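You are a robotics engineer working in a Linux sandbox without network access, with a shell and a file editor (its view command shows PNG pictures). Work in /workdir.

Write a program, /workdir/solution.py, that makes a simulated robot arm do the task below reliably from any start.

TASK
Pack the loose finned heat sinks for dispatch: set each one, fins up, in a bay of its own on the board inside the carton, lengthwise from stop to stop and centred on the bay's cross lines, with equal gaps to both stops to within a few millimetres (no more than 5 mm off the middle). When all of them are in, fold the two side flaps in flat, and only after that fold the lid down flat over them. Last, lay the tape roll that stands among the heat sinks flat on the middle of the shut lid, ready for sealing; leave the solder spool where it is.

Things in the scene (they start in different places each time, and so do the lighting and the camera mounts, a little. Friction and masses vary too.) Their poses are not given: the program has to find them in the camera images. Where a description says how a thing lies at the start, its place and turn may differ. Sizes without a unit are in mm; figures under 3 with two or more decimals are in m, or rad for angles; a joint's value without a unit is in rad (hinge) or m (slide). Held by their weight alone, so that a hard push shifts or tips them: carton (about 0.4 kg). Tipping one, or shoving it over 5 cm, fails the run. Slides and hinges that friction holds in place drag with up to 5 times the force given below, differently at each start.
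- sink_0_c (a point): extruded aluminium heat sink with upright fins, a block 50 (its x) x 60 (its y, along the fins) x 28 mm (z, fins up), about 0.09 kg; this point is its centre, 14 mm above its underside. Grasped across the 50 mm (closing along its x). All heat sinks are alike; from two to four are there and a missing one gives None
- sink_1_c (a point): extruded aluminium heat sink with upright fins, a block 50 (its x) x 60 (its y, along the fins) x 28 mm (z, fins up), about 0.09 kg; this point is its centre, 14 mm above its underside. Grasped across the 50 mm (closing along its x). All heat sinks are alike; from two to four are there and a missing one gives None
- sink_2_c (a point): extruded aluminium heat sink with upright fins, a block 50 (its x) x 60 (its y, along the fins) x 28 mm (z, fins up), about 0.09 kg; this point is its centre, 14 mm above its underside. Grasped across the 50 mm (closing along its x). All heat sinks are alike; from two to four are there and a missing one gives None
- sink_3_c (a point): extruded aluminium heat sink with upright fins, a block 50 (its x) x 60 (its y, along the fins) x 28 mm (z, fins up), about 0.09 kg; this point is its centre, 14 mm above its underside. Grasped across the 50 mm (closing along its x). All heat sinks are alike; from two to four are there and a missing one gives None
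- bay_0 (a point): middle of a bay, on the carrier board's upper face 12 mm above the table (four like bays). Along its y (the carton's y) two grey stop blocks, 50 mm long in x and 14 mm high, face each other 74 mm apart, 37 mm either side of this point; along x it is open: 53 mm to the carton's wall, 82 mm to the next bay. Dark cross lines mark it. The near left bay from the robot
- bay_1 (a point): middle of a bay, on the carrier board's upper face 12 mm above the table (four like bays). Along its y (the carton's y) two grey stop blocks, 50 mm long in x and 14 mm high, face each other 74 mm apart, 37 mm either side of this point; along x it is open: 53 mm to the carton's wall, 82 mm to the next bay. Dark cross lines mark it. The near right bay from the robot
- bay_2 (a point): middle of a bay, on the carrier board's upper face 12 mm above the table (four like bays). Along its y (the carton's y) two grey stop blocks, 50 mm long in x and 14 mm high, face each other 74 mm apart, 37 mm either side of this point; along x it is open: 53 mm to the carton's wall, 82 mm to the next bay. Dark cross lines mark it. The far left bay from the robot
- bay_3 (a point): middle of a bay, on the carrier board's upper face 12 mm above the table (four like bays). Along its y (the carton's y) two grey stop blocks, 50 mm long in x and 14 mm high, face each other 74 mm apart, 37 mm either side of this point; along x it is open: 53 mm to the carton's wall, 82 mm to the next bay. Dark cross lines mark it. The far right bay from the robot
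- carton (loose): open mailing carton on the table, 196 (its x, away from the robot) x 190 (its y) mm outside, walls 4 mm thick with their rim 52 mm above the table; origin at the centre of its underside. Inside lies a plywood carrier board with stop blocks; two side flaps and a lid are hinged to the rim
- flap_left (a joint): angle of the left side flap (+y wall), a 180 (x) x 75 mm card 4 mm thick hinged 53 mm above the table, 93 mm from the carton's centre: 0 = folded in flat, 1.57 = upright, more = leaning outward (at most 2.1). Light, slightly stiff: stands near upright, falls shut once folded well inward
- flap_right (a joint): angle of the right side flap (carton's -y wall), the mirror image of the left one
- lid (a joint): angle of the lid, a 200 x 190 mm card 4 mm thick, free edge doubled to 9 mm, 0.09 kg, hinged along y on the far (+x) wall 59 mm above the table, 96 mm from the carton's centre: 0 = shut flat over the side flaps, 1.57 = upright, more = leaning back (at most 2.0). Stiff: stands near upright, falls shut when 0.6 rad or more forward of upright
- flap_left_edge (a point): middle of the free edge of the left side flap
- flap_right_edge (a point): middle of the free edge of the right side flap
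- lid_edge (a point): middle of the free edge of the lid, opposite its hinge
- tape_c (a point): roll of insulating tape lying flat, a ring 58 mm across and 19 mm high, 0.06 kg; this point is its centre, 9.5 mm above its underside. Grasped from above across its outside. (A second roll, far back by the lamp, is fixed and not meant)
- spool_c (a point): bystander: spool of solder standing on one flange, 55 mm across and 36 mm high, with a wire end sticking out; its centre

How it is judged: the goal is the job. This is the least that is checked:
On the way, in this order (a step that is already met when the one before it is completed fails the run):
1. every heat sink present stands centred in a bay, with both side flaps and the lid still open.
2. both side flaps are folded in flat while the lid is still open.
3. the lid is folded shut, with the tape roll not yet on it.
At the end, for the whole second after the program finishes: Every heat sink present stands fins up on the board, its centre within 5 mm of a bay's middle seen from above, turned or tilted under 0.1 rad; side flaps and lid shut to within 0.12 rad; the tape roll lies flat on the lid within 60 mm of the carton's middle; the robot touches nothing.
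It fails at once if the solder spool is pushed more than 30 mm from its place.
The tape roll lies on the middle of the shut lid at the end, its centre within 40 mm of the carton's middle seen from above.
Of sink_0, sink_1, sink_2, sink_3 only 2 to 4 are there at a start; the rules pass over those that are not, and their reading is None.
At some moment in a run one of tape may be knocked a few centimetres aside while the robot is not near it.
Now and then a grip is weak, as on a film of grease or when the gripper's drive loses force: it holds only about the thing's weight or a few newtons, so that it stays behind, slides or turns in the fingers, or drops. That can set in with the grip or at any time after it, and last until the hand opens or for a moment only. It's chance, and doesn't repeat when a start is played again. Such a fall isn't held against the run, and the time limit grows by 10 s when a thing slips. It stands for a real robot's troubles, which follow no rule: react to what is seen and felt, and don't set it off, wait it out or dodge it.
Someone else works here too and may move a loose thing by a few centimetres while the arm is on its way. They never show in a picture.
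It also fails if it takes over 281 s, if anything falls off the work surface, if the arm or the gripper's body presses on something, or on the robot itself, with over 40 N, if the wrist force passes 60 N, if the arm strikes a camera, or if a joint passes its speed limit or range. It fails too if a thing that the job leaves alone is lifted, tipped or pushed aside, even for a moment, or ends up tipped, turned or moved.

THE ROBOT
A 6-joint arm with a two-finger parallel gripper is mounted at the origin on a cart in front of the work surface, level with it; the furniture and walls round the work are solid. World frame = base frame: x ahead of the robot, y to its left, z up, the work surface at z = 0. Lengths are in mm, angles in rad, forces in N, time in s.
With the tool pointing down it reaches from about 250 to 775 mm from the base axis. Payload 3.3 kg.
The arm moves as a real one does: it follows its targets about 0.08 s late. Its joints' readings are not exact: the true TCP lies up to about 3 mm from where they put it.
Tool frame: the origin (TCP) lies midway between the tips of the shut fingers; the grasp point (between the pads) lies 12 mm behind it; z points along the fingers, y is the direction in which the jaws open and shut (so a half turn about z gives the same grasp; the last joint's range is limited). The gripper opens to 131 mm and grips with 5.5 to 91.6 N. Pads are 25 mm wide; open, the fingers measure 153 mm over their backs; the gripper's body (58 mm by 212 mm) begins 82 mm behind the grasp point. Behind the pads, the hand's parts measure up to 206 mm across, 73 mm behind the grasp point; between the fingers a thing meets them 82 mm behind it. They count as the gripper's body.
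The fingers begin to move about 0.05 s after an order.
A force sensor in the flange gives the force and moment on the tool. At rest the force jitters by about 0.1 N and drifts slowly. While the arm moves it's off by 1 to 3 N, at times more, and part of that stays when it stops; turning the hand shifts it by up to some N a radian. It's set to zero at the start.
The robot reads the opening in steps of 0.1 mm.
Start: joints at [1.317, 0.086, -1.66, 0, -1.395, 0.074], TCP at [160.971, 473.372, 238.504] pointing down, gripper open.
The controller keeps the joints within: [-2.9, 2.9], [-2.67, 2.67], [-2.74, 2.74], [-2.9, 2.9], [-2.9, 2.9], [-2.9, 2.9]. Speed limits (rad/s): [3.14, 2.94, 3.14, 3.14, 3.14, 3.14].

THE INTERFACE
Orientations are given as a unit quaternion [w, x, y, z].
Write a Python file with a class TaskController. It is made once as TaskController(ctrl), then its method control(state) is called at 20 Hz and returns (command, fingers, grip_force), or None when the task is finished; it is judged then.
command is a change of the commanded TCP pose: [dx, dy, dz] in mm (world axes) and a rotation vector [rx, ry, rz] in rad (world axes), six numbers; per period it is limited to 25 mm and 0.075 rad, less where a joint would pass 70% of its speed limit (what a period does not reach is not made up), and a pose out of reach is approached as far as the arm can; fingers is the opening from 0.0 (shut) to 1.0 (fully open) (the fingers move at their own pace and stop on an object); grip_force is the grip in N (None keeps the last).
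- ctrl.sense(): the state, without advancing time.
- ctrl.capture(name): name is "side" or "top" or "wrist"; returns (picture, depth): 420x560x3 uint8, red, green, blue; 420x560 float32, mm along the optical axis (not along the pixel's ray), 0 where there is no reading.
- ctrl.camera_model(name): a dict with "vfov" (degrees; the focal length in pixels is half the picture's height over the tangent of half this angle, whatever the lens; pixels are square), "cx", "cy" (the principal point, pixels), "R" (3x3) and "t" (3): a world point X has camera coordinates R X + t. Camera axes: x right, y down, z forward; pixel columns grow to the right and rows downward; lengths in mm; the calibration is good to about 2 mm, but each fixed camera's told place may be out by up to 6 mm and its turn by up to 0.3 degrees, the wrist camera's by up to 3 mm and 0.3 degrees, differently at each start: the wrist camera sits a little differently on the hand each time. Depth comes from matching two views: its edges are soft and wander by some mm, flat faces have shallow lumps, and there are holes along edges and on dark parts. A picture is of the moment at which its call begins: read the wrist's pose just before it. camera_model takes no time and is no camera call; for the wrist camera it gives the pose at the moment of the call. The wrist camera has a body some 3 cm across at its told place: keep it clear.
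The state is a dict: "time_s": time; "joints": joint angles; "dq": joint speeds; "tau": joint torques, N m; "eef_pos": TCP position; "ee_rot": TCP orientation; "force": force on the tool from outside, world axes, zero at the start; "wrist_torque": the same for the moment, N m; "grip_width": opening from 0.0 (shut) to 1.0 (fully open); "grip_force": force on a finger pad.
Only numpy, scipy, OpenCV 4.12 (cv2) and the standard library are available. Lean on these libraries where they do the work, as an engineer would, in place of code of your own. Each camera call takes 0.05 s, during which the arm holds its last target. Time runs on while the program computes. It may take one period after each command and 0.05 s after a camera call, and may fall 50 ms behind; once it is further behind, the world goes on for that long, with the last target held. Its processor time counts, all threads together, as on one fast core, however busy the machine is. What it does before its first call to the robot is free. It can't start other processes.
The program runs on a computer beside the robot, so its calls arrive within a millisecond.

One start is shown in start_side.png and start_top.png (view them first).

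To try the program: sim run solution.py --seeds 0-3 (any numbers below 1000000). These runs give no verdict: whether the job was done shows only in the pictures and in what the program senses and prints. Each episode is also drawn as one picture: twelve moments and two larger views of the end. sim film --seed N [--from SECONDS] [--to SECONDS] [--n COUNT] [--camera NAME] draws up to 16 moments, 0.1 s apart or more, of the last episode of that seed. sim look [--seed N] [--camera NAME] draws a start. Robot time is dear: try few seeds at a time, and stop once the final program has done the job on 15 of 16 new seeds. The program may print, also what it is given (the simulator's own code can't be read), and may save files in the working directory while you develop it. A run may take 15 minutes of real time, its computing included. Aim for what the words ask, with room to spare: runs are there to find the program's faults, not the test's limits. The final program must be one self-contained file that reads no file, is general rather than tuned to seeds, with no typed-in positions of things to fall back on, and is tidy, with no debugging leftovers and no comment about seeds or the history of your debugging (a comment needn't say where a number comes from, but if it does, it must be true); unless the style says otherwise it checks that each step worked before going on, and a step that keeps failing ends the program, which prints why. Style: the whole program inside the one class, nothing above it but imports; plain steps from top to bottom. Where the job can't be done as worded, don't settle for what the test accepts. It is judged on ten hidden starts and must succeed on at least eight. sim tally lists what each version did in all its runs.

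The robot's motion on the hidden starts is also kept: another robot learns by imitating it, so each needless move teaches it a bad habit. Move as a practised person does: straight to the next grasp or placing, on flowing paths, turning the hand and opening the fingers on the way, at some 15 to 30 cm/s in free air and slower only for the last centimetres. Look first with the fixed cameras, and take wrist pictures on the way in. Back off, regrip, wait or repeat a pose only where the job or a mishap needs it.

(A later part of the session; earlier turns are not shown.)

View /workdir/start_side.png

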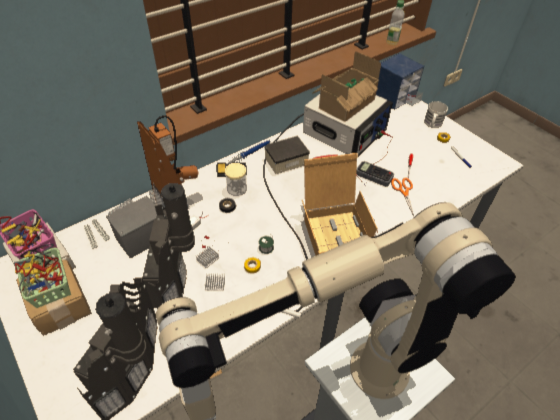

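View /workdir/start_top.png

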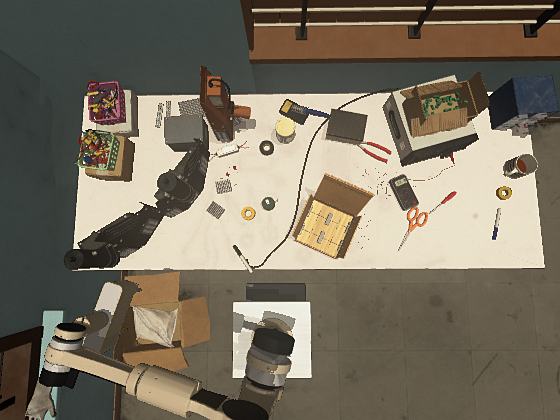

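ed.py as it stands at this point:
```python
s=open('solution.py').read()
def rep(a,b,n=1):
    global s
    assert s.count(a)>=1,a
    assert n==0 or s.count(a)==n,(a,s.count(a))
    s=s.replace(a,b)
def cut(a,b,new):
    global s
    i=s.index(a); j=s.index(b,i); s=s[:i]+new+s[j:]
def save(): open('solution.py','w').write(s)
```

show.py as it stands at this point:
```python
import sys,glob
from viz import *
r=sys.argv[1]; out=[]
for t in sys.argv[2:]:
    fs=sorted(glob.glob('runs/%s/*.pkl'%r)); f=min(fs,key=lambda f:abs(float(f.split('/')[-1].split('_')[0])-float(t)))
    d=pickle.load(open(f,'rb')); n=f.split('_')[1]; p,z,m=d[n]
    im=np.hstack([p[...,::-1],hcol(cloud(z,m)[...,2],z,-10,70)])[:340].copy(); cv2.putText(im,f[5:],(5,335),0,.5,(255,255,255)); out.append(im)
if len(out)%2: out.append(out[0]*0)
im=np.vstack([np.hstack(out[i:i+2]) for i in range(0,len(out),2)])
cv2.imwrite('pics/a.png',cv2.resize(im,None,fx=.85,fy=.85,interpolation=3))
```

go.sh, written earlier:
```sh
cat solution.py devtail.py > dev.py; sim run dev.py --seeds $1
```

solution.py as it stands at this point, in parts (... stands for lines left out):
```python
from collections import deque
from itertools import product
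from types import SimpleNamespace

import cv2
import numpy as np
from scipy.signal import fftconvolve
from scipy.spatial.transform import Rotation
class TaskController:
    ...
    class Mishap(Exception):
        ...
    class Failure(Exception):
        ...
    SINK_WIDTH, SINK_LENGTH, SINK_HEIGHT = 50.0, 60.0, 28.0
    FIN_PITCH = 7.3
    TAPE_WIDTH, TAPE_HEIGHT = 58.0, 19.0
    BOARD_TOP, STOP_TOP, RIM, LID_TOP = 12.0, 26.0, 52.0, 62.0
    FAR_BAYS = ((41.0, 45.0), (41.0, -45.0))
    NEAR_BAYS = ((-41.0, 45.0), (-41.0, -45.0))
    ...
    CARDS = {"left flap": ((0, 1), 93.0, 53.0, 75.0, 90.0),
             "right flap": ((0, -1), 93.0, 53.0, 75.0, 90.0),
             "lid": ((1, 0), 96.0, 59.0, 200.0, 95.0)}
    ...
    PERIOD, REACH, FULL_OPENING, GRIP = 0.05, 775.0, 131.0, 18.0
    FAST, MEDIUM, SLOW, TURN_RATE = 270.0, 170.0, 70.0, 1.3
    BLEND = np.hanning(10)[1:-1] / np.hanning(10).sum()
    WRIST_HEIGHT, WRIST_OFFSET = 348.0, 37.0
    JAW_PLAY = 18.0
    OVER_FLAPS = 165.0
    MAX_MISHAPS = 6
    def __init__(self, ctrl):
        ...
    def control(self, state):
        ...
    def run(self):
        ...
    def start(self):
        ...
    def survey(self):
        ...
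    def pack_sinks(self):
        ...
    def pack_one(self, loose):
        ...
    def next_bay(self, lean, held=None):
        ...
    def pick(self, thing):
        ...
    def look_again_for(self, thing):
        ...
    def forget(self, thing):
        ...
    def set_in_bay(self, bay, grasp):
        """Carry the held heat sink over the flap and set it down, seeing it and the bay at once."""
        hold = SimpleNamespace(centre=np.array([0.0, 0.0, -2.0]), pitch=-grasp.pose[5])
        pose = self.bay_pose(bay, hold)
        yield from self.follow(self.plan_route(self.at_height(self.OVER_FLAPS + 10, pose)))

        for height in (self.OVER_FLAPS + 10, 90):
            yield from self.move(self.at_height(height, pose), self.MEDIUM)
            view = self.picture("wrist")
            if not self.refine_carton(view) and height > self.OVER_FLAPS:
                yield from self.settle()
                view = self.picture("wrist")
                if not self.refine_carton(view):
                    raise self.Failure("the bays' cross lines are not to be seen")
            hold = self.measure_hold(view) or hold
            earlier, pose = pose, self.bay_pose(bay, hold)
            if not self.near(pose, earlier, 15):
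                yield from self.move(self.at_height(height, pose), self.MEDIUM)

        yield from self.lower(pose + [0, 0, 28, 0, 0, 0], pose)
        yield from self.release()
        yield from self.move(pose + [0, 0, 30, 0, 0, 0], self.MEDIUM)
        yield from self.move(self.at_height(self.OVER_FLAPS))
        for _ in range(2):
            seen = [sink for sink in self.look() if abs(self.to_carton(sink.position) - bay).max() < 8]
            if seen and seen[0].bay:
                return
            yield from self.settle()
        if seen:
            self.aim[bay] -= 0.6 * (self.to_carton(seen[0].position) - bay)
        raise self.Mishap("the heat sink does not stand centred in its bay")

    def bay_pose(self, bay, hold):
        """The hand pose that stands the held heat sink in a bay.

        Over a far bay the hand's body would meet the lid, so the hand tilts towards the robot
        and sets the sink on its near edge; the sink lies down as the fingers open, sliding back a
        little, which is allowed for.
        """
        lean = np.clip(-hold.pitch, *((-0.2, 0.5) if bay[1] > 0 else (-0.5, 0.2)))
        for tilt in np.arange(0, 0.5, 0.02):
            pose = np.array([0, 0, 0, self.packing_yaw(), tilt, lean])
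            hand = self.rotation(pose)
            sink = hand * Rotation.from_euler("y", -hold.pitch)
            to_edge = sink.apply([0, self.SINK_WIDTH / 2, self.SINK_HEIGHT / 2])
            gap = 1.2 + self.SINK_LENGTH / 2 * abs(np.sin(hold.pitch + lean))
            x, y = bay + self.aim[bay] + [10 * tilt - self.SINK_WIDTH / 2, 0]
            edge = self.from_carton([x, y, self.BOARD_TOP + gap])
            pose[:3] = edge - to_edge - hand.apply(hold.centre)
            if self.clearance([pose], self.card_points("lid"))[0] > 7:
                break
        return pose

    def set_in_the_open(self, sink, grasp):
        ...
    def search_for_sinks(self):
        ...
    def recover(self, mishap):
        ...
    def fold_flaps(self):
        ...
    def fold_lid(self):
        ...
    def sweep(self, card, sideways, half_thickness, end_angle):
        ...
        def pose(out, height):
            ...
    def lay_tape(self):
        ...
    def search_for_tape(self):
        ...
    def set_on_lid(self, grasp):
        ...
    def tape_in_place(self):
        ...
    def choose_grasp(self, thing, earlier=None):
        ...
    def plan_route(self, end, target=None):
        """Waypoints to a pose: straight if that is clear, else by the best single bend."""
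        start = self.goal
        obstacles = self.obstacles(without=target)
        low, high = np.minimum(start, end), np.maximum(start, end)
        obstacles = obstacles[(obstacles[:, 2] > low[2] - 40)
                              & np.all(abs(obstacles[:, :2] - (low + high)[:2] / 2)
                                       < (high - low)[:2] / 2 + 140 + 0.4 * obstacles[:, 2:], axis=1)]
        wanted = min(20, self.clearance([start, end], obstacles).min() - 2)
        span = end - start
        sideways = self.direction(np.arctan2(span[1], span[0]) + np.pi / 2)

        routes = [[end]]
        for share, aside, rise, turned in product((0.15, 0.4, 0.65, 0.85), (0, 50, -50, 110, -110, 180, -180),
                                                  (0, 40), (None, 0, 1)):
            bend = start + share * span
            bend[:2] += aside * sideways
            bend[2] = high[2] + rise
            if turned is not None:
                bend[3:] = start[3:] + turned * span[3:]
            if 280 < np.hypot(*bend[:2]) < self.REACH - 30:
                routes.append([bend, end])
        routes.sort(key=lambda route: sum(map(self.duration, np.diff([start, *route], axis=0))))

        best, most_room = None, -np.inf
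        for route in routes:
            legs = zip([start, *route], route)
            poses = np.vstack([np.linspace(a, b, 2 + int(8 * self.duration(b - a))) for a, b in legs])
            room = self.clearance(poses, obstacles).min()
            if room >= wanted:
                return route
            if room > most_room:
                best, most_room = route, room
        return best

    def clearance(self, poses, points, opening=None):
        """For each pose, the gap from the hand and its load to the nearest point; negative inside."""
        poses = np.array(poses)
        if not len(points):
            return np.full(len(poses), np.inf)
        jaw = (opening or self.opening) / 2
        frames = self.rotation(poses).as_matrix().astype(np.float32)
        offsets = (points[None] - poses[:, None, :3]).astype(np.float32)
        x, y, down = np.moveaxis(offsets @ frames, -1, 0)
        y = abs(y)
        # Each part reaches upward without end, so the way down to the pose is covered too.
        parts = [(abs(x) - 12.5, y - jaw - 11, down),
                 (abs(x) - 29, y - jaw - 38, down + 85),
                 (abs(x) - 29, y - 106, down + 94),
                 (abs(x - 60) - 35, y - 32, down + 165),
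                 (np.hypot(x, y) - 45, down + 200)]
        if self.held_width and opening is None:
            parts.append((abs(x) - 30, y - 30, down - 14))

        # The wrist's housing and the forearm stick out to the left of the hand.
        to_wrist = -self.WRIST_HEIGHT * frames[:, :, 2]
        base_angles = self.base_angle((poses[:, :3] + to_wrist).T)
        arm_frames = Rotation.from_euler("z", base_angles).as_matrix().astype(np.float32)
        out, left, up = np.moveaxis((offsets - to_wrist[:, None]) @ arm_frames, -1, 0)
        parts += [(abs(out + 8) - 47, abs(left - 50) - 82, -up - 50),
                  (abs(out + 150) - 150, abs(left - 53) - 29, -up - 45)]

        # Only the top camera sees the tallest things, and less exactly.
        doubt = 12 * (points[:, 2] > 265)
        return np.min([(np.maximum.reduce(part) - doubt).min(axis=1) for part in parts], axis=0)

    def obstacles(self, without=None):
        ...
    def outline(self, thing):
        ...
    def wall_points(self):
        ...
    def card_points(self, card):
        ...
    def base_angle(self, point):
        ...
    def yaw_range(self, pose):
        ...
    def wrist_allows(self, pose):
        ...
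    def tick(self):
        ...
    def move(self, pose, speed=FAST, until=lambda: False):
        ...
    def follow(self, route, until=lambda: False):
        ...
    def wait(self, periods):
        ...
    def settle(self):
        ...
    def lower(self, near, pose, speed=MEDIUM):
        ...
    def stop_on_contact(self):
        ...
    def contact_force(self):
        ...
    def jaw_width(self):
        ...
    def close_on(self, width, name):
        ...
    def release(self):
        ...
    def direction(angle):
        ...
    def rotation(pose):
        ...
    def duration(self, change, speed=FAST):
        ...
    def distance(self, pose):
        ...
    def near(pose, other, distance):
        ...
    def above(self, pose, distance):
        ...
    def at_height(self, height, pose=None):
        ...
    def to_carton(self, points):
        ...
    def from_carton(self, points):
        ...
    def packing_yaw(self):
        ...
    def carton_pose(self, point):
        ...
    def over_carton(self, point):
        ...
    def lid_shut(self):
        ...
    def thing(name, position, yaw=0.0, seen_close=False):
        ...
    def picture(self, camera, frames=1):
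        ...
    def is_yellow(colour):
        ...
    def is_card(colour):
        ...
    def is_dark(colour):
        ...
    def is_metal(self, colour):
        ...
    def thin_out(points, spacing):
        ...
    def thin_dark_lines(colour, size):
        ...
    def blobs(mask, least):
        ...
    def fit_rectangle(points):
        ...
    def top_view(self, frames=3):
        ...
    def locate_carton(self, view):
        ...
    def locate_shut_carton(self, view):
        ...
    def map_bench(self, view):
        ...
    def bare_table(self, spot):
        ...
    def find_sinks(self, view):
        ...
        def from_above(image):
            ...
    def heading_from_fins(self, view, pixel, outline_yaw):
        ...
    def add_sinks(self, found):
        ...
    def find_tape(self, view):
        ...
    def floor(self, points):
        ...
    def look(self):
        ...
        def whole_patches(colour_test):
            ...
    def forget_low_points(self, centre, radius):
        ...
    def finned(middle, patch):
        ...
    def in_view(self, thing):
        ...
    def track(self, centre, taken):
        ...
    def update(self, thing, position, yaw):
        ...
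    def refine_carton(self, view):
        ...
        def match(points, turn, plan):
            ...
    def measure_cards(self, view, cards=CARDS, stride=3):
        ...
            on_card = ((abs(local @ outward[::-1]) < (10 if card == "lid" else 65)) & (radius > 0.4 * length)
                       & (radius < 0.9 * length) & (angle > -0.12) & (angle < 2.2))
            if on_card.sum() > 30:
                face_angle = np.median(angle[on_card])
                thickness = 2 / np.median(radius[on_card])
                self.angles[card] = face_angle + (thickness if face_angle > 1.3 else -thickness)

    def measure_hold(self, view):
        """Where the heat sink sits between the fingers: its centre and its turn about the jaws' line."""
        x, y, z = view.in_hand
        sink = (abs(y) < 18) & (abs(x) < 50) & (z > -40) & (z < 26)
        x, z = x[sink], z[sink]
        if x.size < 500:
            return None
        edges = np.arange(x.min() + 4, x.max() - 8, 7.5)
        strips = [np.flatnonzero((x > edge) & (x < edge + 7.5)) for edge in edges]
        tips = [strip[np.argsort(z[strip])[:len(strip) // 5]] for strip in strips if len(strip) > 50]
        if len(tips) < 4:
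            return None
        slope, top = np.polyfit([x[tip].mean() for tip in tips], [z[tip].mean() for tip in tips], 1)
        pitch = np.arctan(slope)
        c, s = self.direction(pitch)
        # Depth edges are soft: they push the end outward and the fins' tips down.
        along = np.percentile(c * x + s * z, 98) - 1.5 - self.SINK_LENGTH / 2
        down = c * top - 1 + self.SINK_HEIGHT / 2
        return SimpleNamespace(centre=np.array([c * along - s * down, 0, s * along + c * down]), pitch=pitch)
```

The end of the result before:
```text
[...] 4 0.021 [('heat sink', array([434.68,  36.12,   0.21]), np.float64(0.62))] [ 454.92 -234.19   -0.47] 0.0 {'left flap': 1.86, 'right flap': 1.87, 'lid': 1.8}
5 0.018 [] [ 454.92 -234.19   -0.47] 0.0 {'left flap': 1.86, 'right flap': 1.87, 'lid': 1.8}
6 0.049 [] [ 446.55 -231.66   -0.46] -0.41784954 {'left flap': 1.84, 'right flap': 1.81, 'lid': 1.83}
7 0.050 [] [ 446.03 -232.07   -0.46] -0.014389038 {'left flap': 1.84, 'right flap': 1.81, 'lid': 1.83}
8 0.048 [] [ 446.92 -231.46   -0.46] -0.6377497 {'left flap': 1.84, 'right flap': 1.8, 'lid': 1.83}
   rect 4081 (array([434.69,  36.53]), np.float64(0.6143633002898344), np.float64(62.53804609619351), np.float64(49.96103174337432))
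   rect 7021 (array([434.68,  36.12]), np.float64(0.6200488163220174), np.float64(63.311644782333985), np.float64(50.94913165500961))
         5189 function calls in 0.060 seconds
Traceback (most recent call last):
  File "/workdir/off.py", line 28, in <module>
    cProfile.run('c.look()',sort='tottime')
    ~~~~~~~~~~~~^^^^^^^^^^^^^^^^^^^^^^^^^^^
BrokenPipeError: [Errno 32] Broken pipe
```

```bash
cd /workdir; cat > p5.py <<'E'
from ed import *
cut("        routes = [[end]]","        jaw = (opening",'''        bends = []
        for share, aside, rise, turned in product((0.15, 0.4, 0.65, 0.85), (0, 50, -50, 110, -110, 180, -180),
                                                  (0, 40), (None, 0, 1)):
            bend = start + share * span
            bend[:2] += aside * sideways
            bend[2] = high[2] + rise
            if turned is not None:
                bend[3:] = start[3:] + turned * span[3:]
            if 280 < np.hypot(*bend[:2]) < self.REACH - 30:
                bends.append(bend)
        bends.sort(key=lambda bend: self.duration(bend - start) + self.duration(end - bend))
        bends = np.array([start + span / 2, *bends])
        paths = np.hstack([np.linspace(start, bends, 10, axis=1), np.linspace(bends, end, 10, axis=1)])

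        # Try the quickest path left; the points that block it rule out others at little cost.
        room = np.full(len(paths), np.inf)
        for _ in range(8):
            best = np.argmax(np.minimum(room, wanted))
            gaps = self.gaps(paths[best], obstacles)
            if gaps.min(initial=np.inf) >= min(wanted, room[best] - 0.1):
                break
            blockers = obstacles[np.unique(gaps.argmin(axis=1)[gaps.min(axis=1) < wanted])]
            gaps = self.clearance(paths.reshape(-1, 6), blockers).reshape(len(paths), -1)
            room = np.minimum(room, gaps.min(axis=1))
        return [bends[best], end] if best else [end]

    def clearance(self, poses, points, opening=None):
        return self.gaps(poses, points, opening).min(axis=1, initial=np.inf)

    def gaps(self, poses, points, opening=None):
        """The gap from the robot and its load to each point, for each pose; negative inside."""
        poses = np.array(poses)
''')
rep('''        doubt = 12 * (points[:, 2] > 265)
        return np.min([(np.maximum.reduce(part) - doubt).min(axis=1) for part in parts], axis=0)
''','''        doubt = 12 * (points[:, 2] > 265)
        return reduce(np.minimum, (reduce(np.maximum, part) for part in parts)) - doubt
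''')
rep("from itertools","from functools import reduce\nfrom itertools")
rep("pitch=-grasp.pose[5])","pitch=-grasp.pose[5], roll=0.0)")
rep('Rotation.from_euler("y", -hold.pitch)','Rotation.from_euler("XY", [hold.roll, -hold.pitch])')
rep("[10 * tilt - self","[10 * (tilt + hold.roll) - self")
cut("    def measure_hold","        c, s = self.direction(pitch)",'''    def measure_hold(self, view):
        """Where the heat sink sits between the fingers: its centre, pitch and roll in the hand's frame."""
        x, y, z = view.in_hand
        sink = (abs(y) < 19) & (abs(x) < 50) & (z > -42) & (z < 26)
        x, y, z = x[sink], y[sink], z[sink]
        if x.size < 500:
            return None
        tips = []
        for edge, side in product(np.arange(x.min() + 4, x.max() - 8, self.FIN_PITCH), (-1, 1)):
            strip = np.flatnonzero((x > edge) & (x < edge + self.FIN_PITCH) & (side * y > 4))
            if len(strip) > 30:
                tip = strip[np.argsort(z[strip])[:len(strip) // 5]]
                tips.append([x[tip].mean(), y[tip].mean(), 1, z[tip].mean()])
        if len(tips) < 8:
            return None
        tips = np.array(tips)
        *slopes, top = np.linalg.lstsq(tips[:, :3], tips[:, 3], rcond=None)[0]
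        pitch, roll = np.arctan(slopes)
        if self.jaw_width() < self.SINK_WIDTH + 0.5:
            roll = 0.0
''')
rep('''        return SimpleNamespace(centre=np.array([c * along - s * down, 0, s * along + c * down]), pitch=pitch)''','''        centre = np.array([c * along - s * down, 0, s * along + c * down])
        return SimpleNamespace(centre=centre, pitch=pitch, roll=roll)''')
save()
E
python3 p5.py; python3 off.py 2>&1| head -20; sh go.sh 2,3,5 
```

```text
cpu 0.06427440500000015 0.3339283529999999
7 off 0.8 [ 440.73 -227.02   -0.37] {'left flap': 1.95, 'right flap': 1.82, 'lid': 1.7} tape [445.94  41.17   0.  ] 836 3398
    [424. 261.   0.] 1.22 [424.   261.    12.    -1.92   0.     0.  ] 50.0 13.1 True 2 0.029 0.098
    [568.   1.   0.] 1.66 [568.     1.    12.    -1.48   0.     0.  ] 50.0 34.9 True 1 0.016 0.048
    [588. 133.   0.] 2.05 [588.   133.    12.    -1.09   0.     0.17] 50.0 50.5 True 2 0.018 0.094
    [684.  33.   0.] 2.36 [684.    33.    12.    -0.79   0.     0.  ] 50.0 40.5 True 2 0.015 0.066
cpu 0.011948206000000017 0.16293707200000007
6 off 2.1 [ 450.53 -291.93   -0.37] {'left flap': 1.76, 'right flap': 1.86, 'lid': 1.73} tape [541.23 119.28   0.  ] 822 3511
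    [396. 237.   0.] 1.09 [396.   237.    12.     1.09   0.     0.  ] 50.0 50.7 True 1 0.003 0.046
    [544. -15.   0.] 1.44 [544.  -15.   12.   -1.7   0.    0. ] 50.0 39.9 True 1 0.015 0.033
cpu 0.06121935299999981 0.2943582020000002
5 off 1.4 [ 479.18 -253.53   -0.41] {'left flap': 2.05, 'right flap': 1.81, 'lid': 1.83} tape [399.54 301.95   0.  ] 871 4166
    [484.  53.   0.] 2.49 [484.    53.    12.    -0.65   0.     0.  ] 50.0 40.4 True 1 0.002 0.030
    [604.   5.   0.] 1.05 [604.     5.    12.     1.05   0.     0.  ] 50.0 49.9 True 2 0.015 0.064
cpu 0.06472674199999995 0.2921416470000002
4 off 2.4 [ 452.64 -249.25   -0.36] {'left flap': 1.74, 'right flap': 1.99, 'lid': 1.86} tape [434.65 238.15   0.  ] 837 4261
    [468.  77.   0.] 0.92 [468.    77.    12.     0.92   0.     0.  ] 50.0 52.4 True 1 0.014 0.018
    [596. -11.   0.] 1.53 [596.   -11.    12.    -1.61   0.     0.  ] 50.0 57.6 True 1 0.015 0.018
    [604. 105.   0.] 2.23 [604.   105.    12.    -0.92   0.     0.  ] 50.0 23.5 True 2 0.003 0.112
cpu 0.09639446200000013 0.1845296550000004
seed 2: ran (60.4 s, 0.1 s of it while the program computed)
  peaks (forces smoothed over 0.04 s; joint_speed as a share of its limit): {'wrist_N': 3.21, 'joint_speed': 0.43}; upsets: ['sink_0 was moved 19 mm at 4.2 s']
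  printed:
    runs/r005
    28.0 s: the heat sink is not where it was seen
    34.0 s: the heat sink is not where it was seen
    40.1 s: the heat sink keeps moving
    43.5 s: the heat sink is not where it was seen
    49.6 s: the heat sink keeps moving
    55.7 s: the heat sink keeps moving
    59.0 s: the heat sink is not where it was seen
    Stopped: too many mishaps, the last one: the heat sink is not where it was seen
    n 4 err [array([ 0.05,  0.71, -0.01]), array([ 0.62,  0.66, -0.01]), array([-1.5 , -0.26,  0.02])] tape [-17.33 527.25] [1.82 1.87 1.82]
seed 3: ran (61.05 s, 0.35 s of it while the program computed)
  peaks (forces smoothed over 0.04 s; joint_speed as a share of its limit): {'wrist_N': 3.49, 'joint_speed': 0.44}; upsets: ['sink_0 was moved 25 mm at 1.8 s', 'tape knocked at 40.4 s']
  printed:
    runs/r004
    31.5 s: the heat sink keeps moving
    37.5 s: the heat sink keeps moving
    39.5 s: the heat sink is not where it was seen
    45.6 s: the heat sink keeps moving
    51.6 s: the heat sink keeps moving
    53.6 s: the heat sink is not where it was seen
    59.7 s: the heat sink keeps moving
    Stopped: too many mishaps, the last one: the heat sink keeps moving
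    n 4 err [array([ 1.19,  1.46, -0.02]), array([ 0.32,  0.84, -0.  ]), array([-0.55,  0.63, -0.01]), None] tape [-107.78  376.97] [1.77 1.93 1.82]
seed 5: ran (34.17 s, 0.57 s of it while the program computed)
  peaks (forces smoothed over 0.04 s; joint_speed as a share of its limit): {'wrist_N': 3.68, 'joint_speed': 0.37}; upsets: ['tape knocked at 22.8 s']
  printed:
    runs/r006
    Done: heat sinks packed, carton shut, tape roll on the lid.
    n 2 err [array([-1.05,  0.14,  0.01]), array([-0.82, -0.4 , -0.  ])] tape [-0.57  1.71] [-0.   -0.01  0.04]
seed 2 drawn, picture: /workdir/pics/film_16_2.png
seed 3 drawn, picture: /workdir/pics/film_16_3.png
seed 5 drawn, picture: /workdir/pics/film_16_5.png
3 run
```

```bash
cd /workdir; awk '$1>23&&$1<36' runs/r005/log.txt; echo; awk '$1>23&&$1<33' runs/r004/log.txt; python3 show.py r005 26.5 27 27.5 28.3 30 31 32 33;  cp pics/a.png pics/b.png; python3 show.py r004 26 27 28 29
```

View /workdir/pics/b.png

View /workdir/pics/a.png

```text
23.65 cards [1.82 1.87 1.82]
23.65 carton True [ 431.94 -323.31] -0.440 -0.4
23.65 look [ 413.67 -264.31   95.07] [('h', array([ 412.55, -264.73,   11.73]), 1.11, (-41.0, 45.0), array([-42.5 ,  44.74]))]
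23.65 route [array([567.27, 180.56, 121.56,   1.82,   0.  ,  -0.3 ])] 0.012
26.90 look [569.29 175.07 118.47] [('h', array([561.1 , 207.49,   0.28]), 1.83, None, '')]
27.25 look [566.36 193.61  72.23] []
28.00 look [563.82 198.8  119.34] []
28.00 MISHAP the heat sink is not where it was seen
28.50 look [563.45 198.23 120.17] [('h', array([561.24, 206.34,   0.32]), 1.83, None, '')]
28.50 route [array([569.96, 173.49, 122.18,   1.83,   0.  ,  -0.3 ])] 0.004
28.90 look [568.16 183.25 119.46] [('h', array([561.46, 206.71,   0.3 ]), 1.84, None, '')]
29.25 look [567.87 185.22  70.7 ] []
30.00 look [564.15 197.66 119.72] [('h', array([561.48, 206.48,   0.32]), 1.81, None, '')]
30.60 look [563.35 196.53  68.36] []
31.35 look [563.99 197.75 119.48] [('h', array([560.84, 206.35,   0.32]), 1.84, None, '')]
31.95 look [562.7  196.75  67.4 ] []
32.70 look [563.83 197.56 119.48] [('h', array([561.04, 206.68,   0.31]), 1.83, None, '')]
33.30 look [562.74 195.9   67.85] []
34.05 look [564.09 197.09 119.45] []
34.05 MISHAP the heat sink is not where it was seen
34.55 look [562.75 198.01 119.96] [('h', array([561.46, 206.09,   0.32]), 1.83, None, '')]
34.55 route [array([570.12, 173.22, 122.18,   1.83,   0.  ,  -0.3 ])] 0.008
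34.95 look [567.88 184.76 120.29] [('h', array([561.25, 207.2 ,   0.31]), 1.81, None, '')]
35.35 look [566.7  188.08  65.16] []

23.45 release [ 376.53 -200.41   25.45   -1.86    0.      0.17] [-0.47  0.09  0.66] [-1.32 -1.46 -1.87]
24.25 cards [1.77 1.93 1.82]
24.25 carton True [ 402.35 -257.24] -0.291 0.4
24.25 look [ 376.08 -199.24   95.32] [('h', array([ 456.09, -224.82,   12.42]), 1.3, (41.0, 45.0), array([42.19, 46.46])), ('h', array([ 375.63, -201.62,   12.42]), 1.29, (-41.0, 45.0), array([-41.55,  45.63]))]
24.25 route [array([ 384.41, -126.84,  165.  ,   -1.71,    0.  ,    0.1 ]), array([429.04, 290.06, 121.86,  -0.83,   0.  ,  -0.3 ])] 0.016
26.35 look [429.9  278.28 118.05] [('t', array([452.73, 136.87,  -0.75]), 0.0, None, ''), ('h', array([448.06, 270.14,  -0.75]), 2.29, None, '')]
26.70 look [439.81 282.06  72.2 ] [('t', array([452.69, 136.59,  -0.39]), 0.0, None, '')]
27.45 look [442.33 276.4  119.37] [('t', array([452.47, 136.75,  -0.77]), 0.0, None, ''), ('h', array([446.97, 270.47,  -0.77]), 2.29, None, '')]
28.05 look [440.37 278.4   67.68] [('t', array([452.82, 136.57,  -0.35]), 0.0, None, '')]
28.80 look [440.85 278.03 119.21] [('t', array([452.67, 137.25,  -0.78]), 0.0, None, ''), ('h', array([447.67, 270.47,  -0.78]), 2.29, None, '')]
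29.40 look [439.7  278.86  67.9 ] [('t', array([452.31, 137.82,  -0.35]), 0.0, None, '')]
30.15 look [441.94 277.34 119.37] [('t', array([452.66, 137.22,  -0.78]), 0.0, None, ''), ('h', array([447.44, 270.03,  -0.78]), 2.29, None, '')]
30.75 look [440.37 277.76  67.75] [('t', array([452.74, 136.62,  -0.34]), 0.0, None, '')]
31.50 look [442.04 276.54 119.34] [('t', array([452.75, 137.3 ,  -0.76]), 0.0, None, ''), ('h', array([447.68, 270.25,  -0.76]), 2.29, None, '')]
31.50 MISHAP the heat sink keeps moving
32.00 look [441.19 278.28 120.88] [('t', array([452.55, 137.01,  -0.78]), 0.0, None, ''), ('h', array([447.43, 270.16,  -0.78]), 2.27, None, '')]
32.00 route [array([425.65, 296.25, 121.08,  -0.88,   0.  ,  -0.3 ])] 0.004
32.40 look [431.1  290.48 117.32] [('t', array([452.78, 137.2 ,  -0.72]), 0.0, None, ''), ('h', array([447.55, 269.68,  -0.72]), 2.28, None, '')]
32.75 look [433.93 288.24  69.26] [('t', array([452.85, 137.37,  -0.32]), 0.0, None, '')]
```

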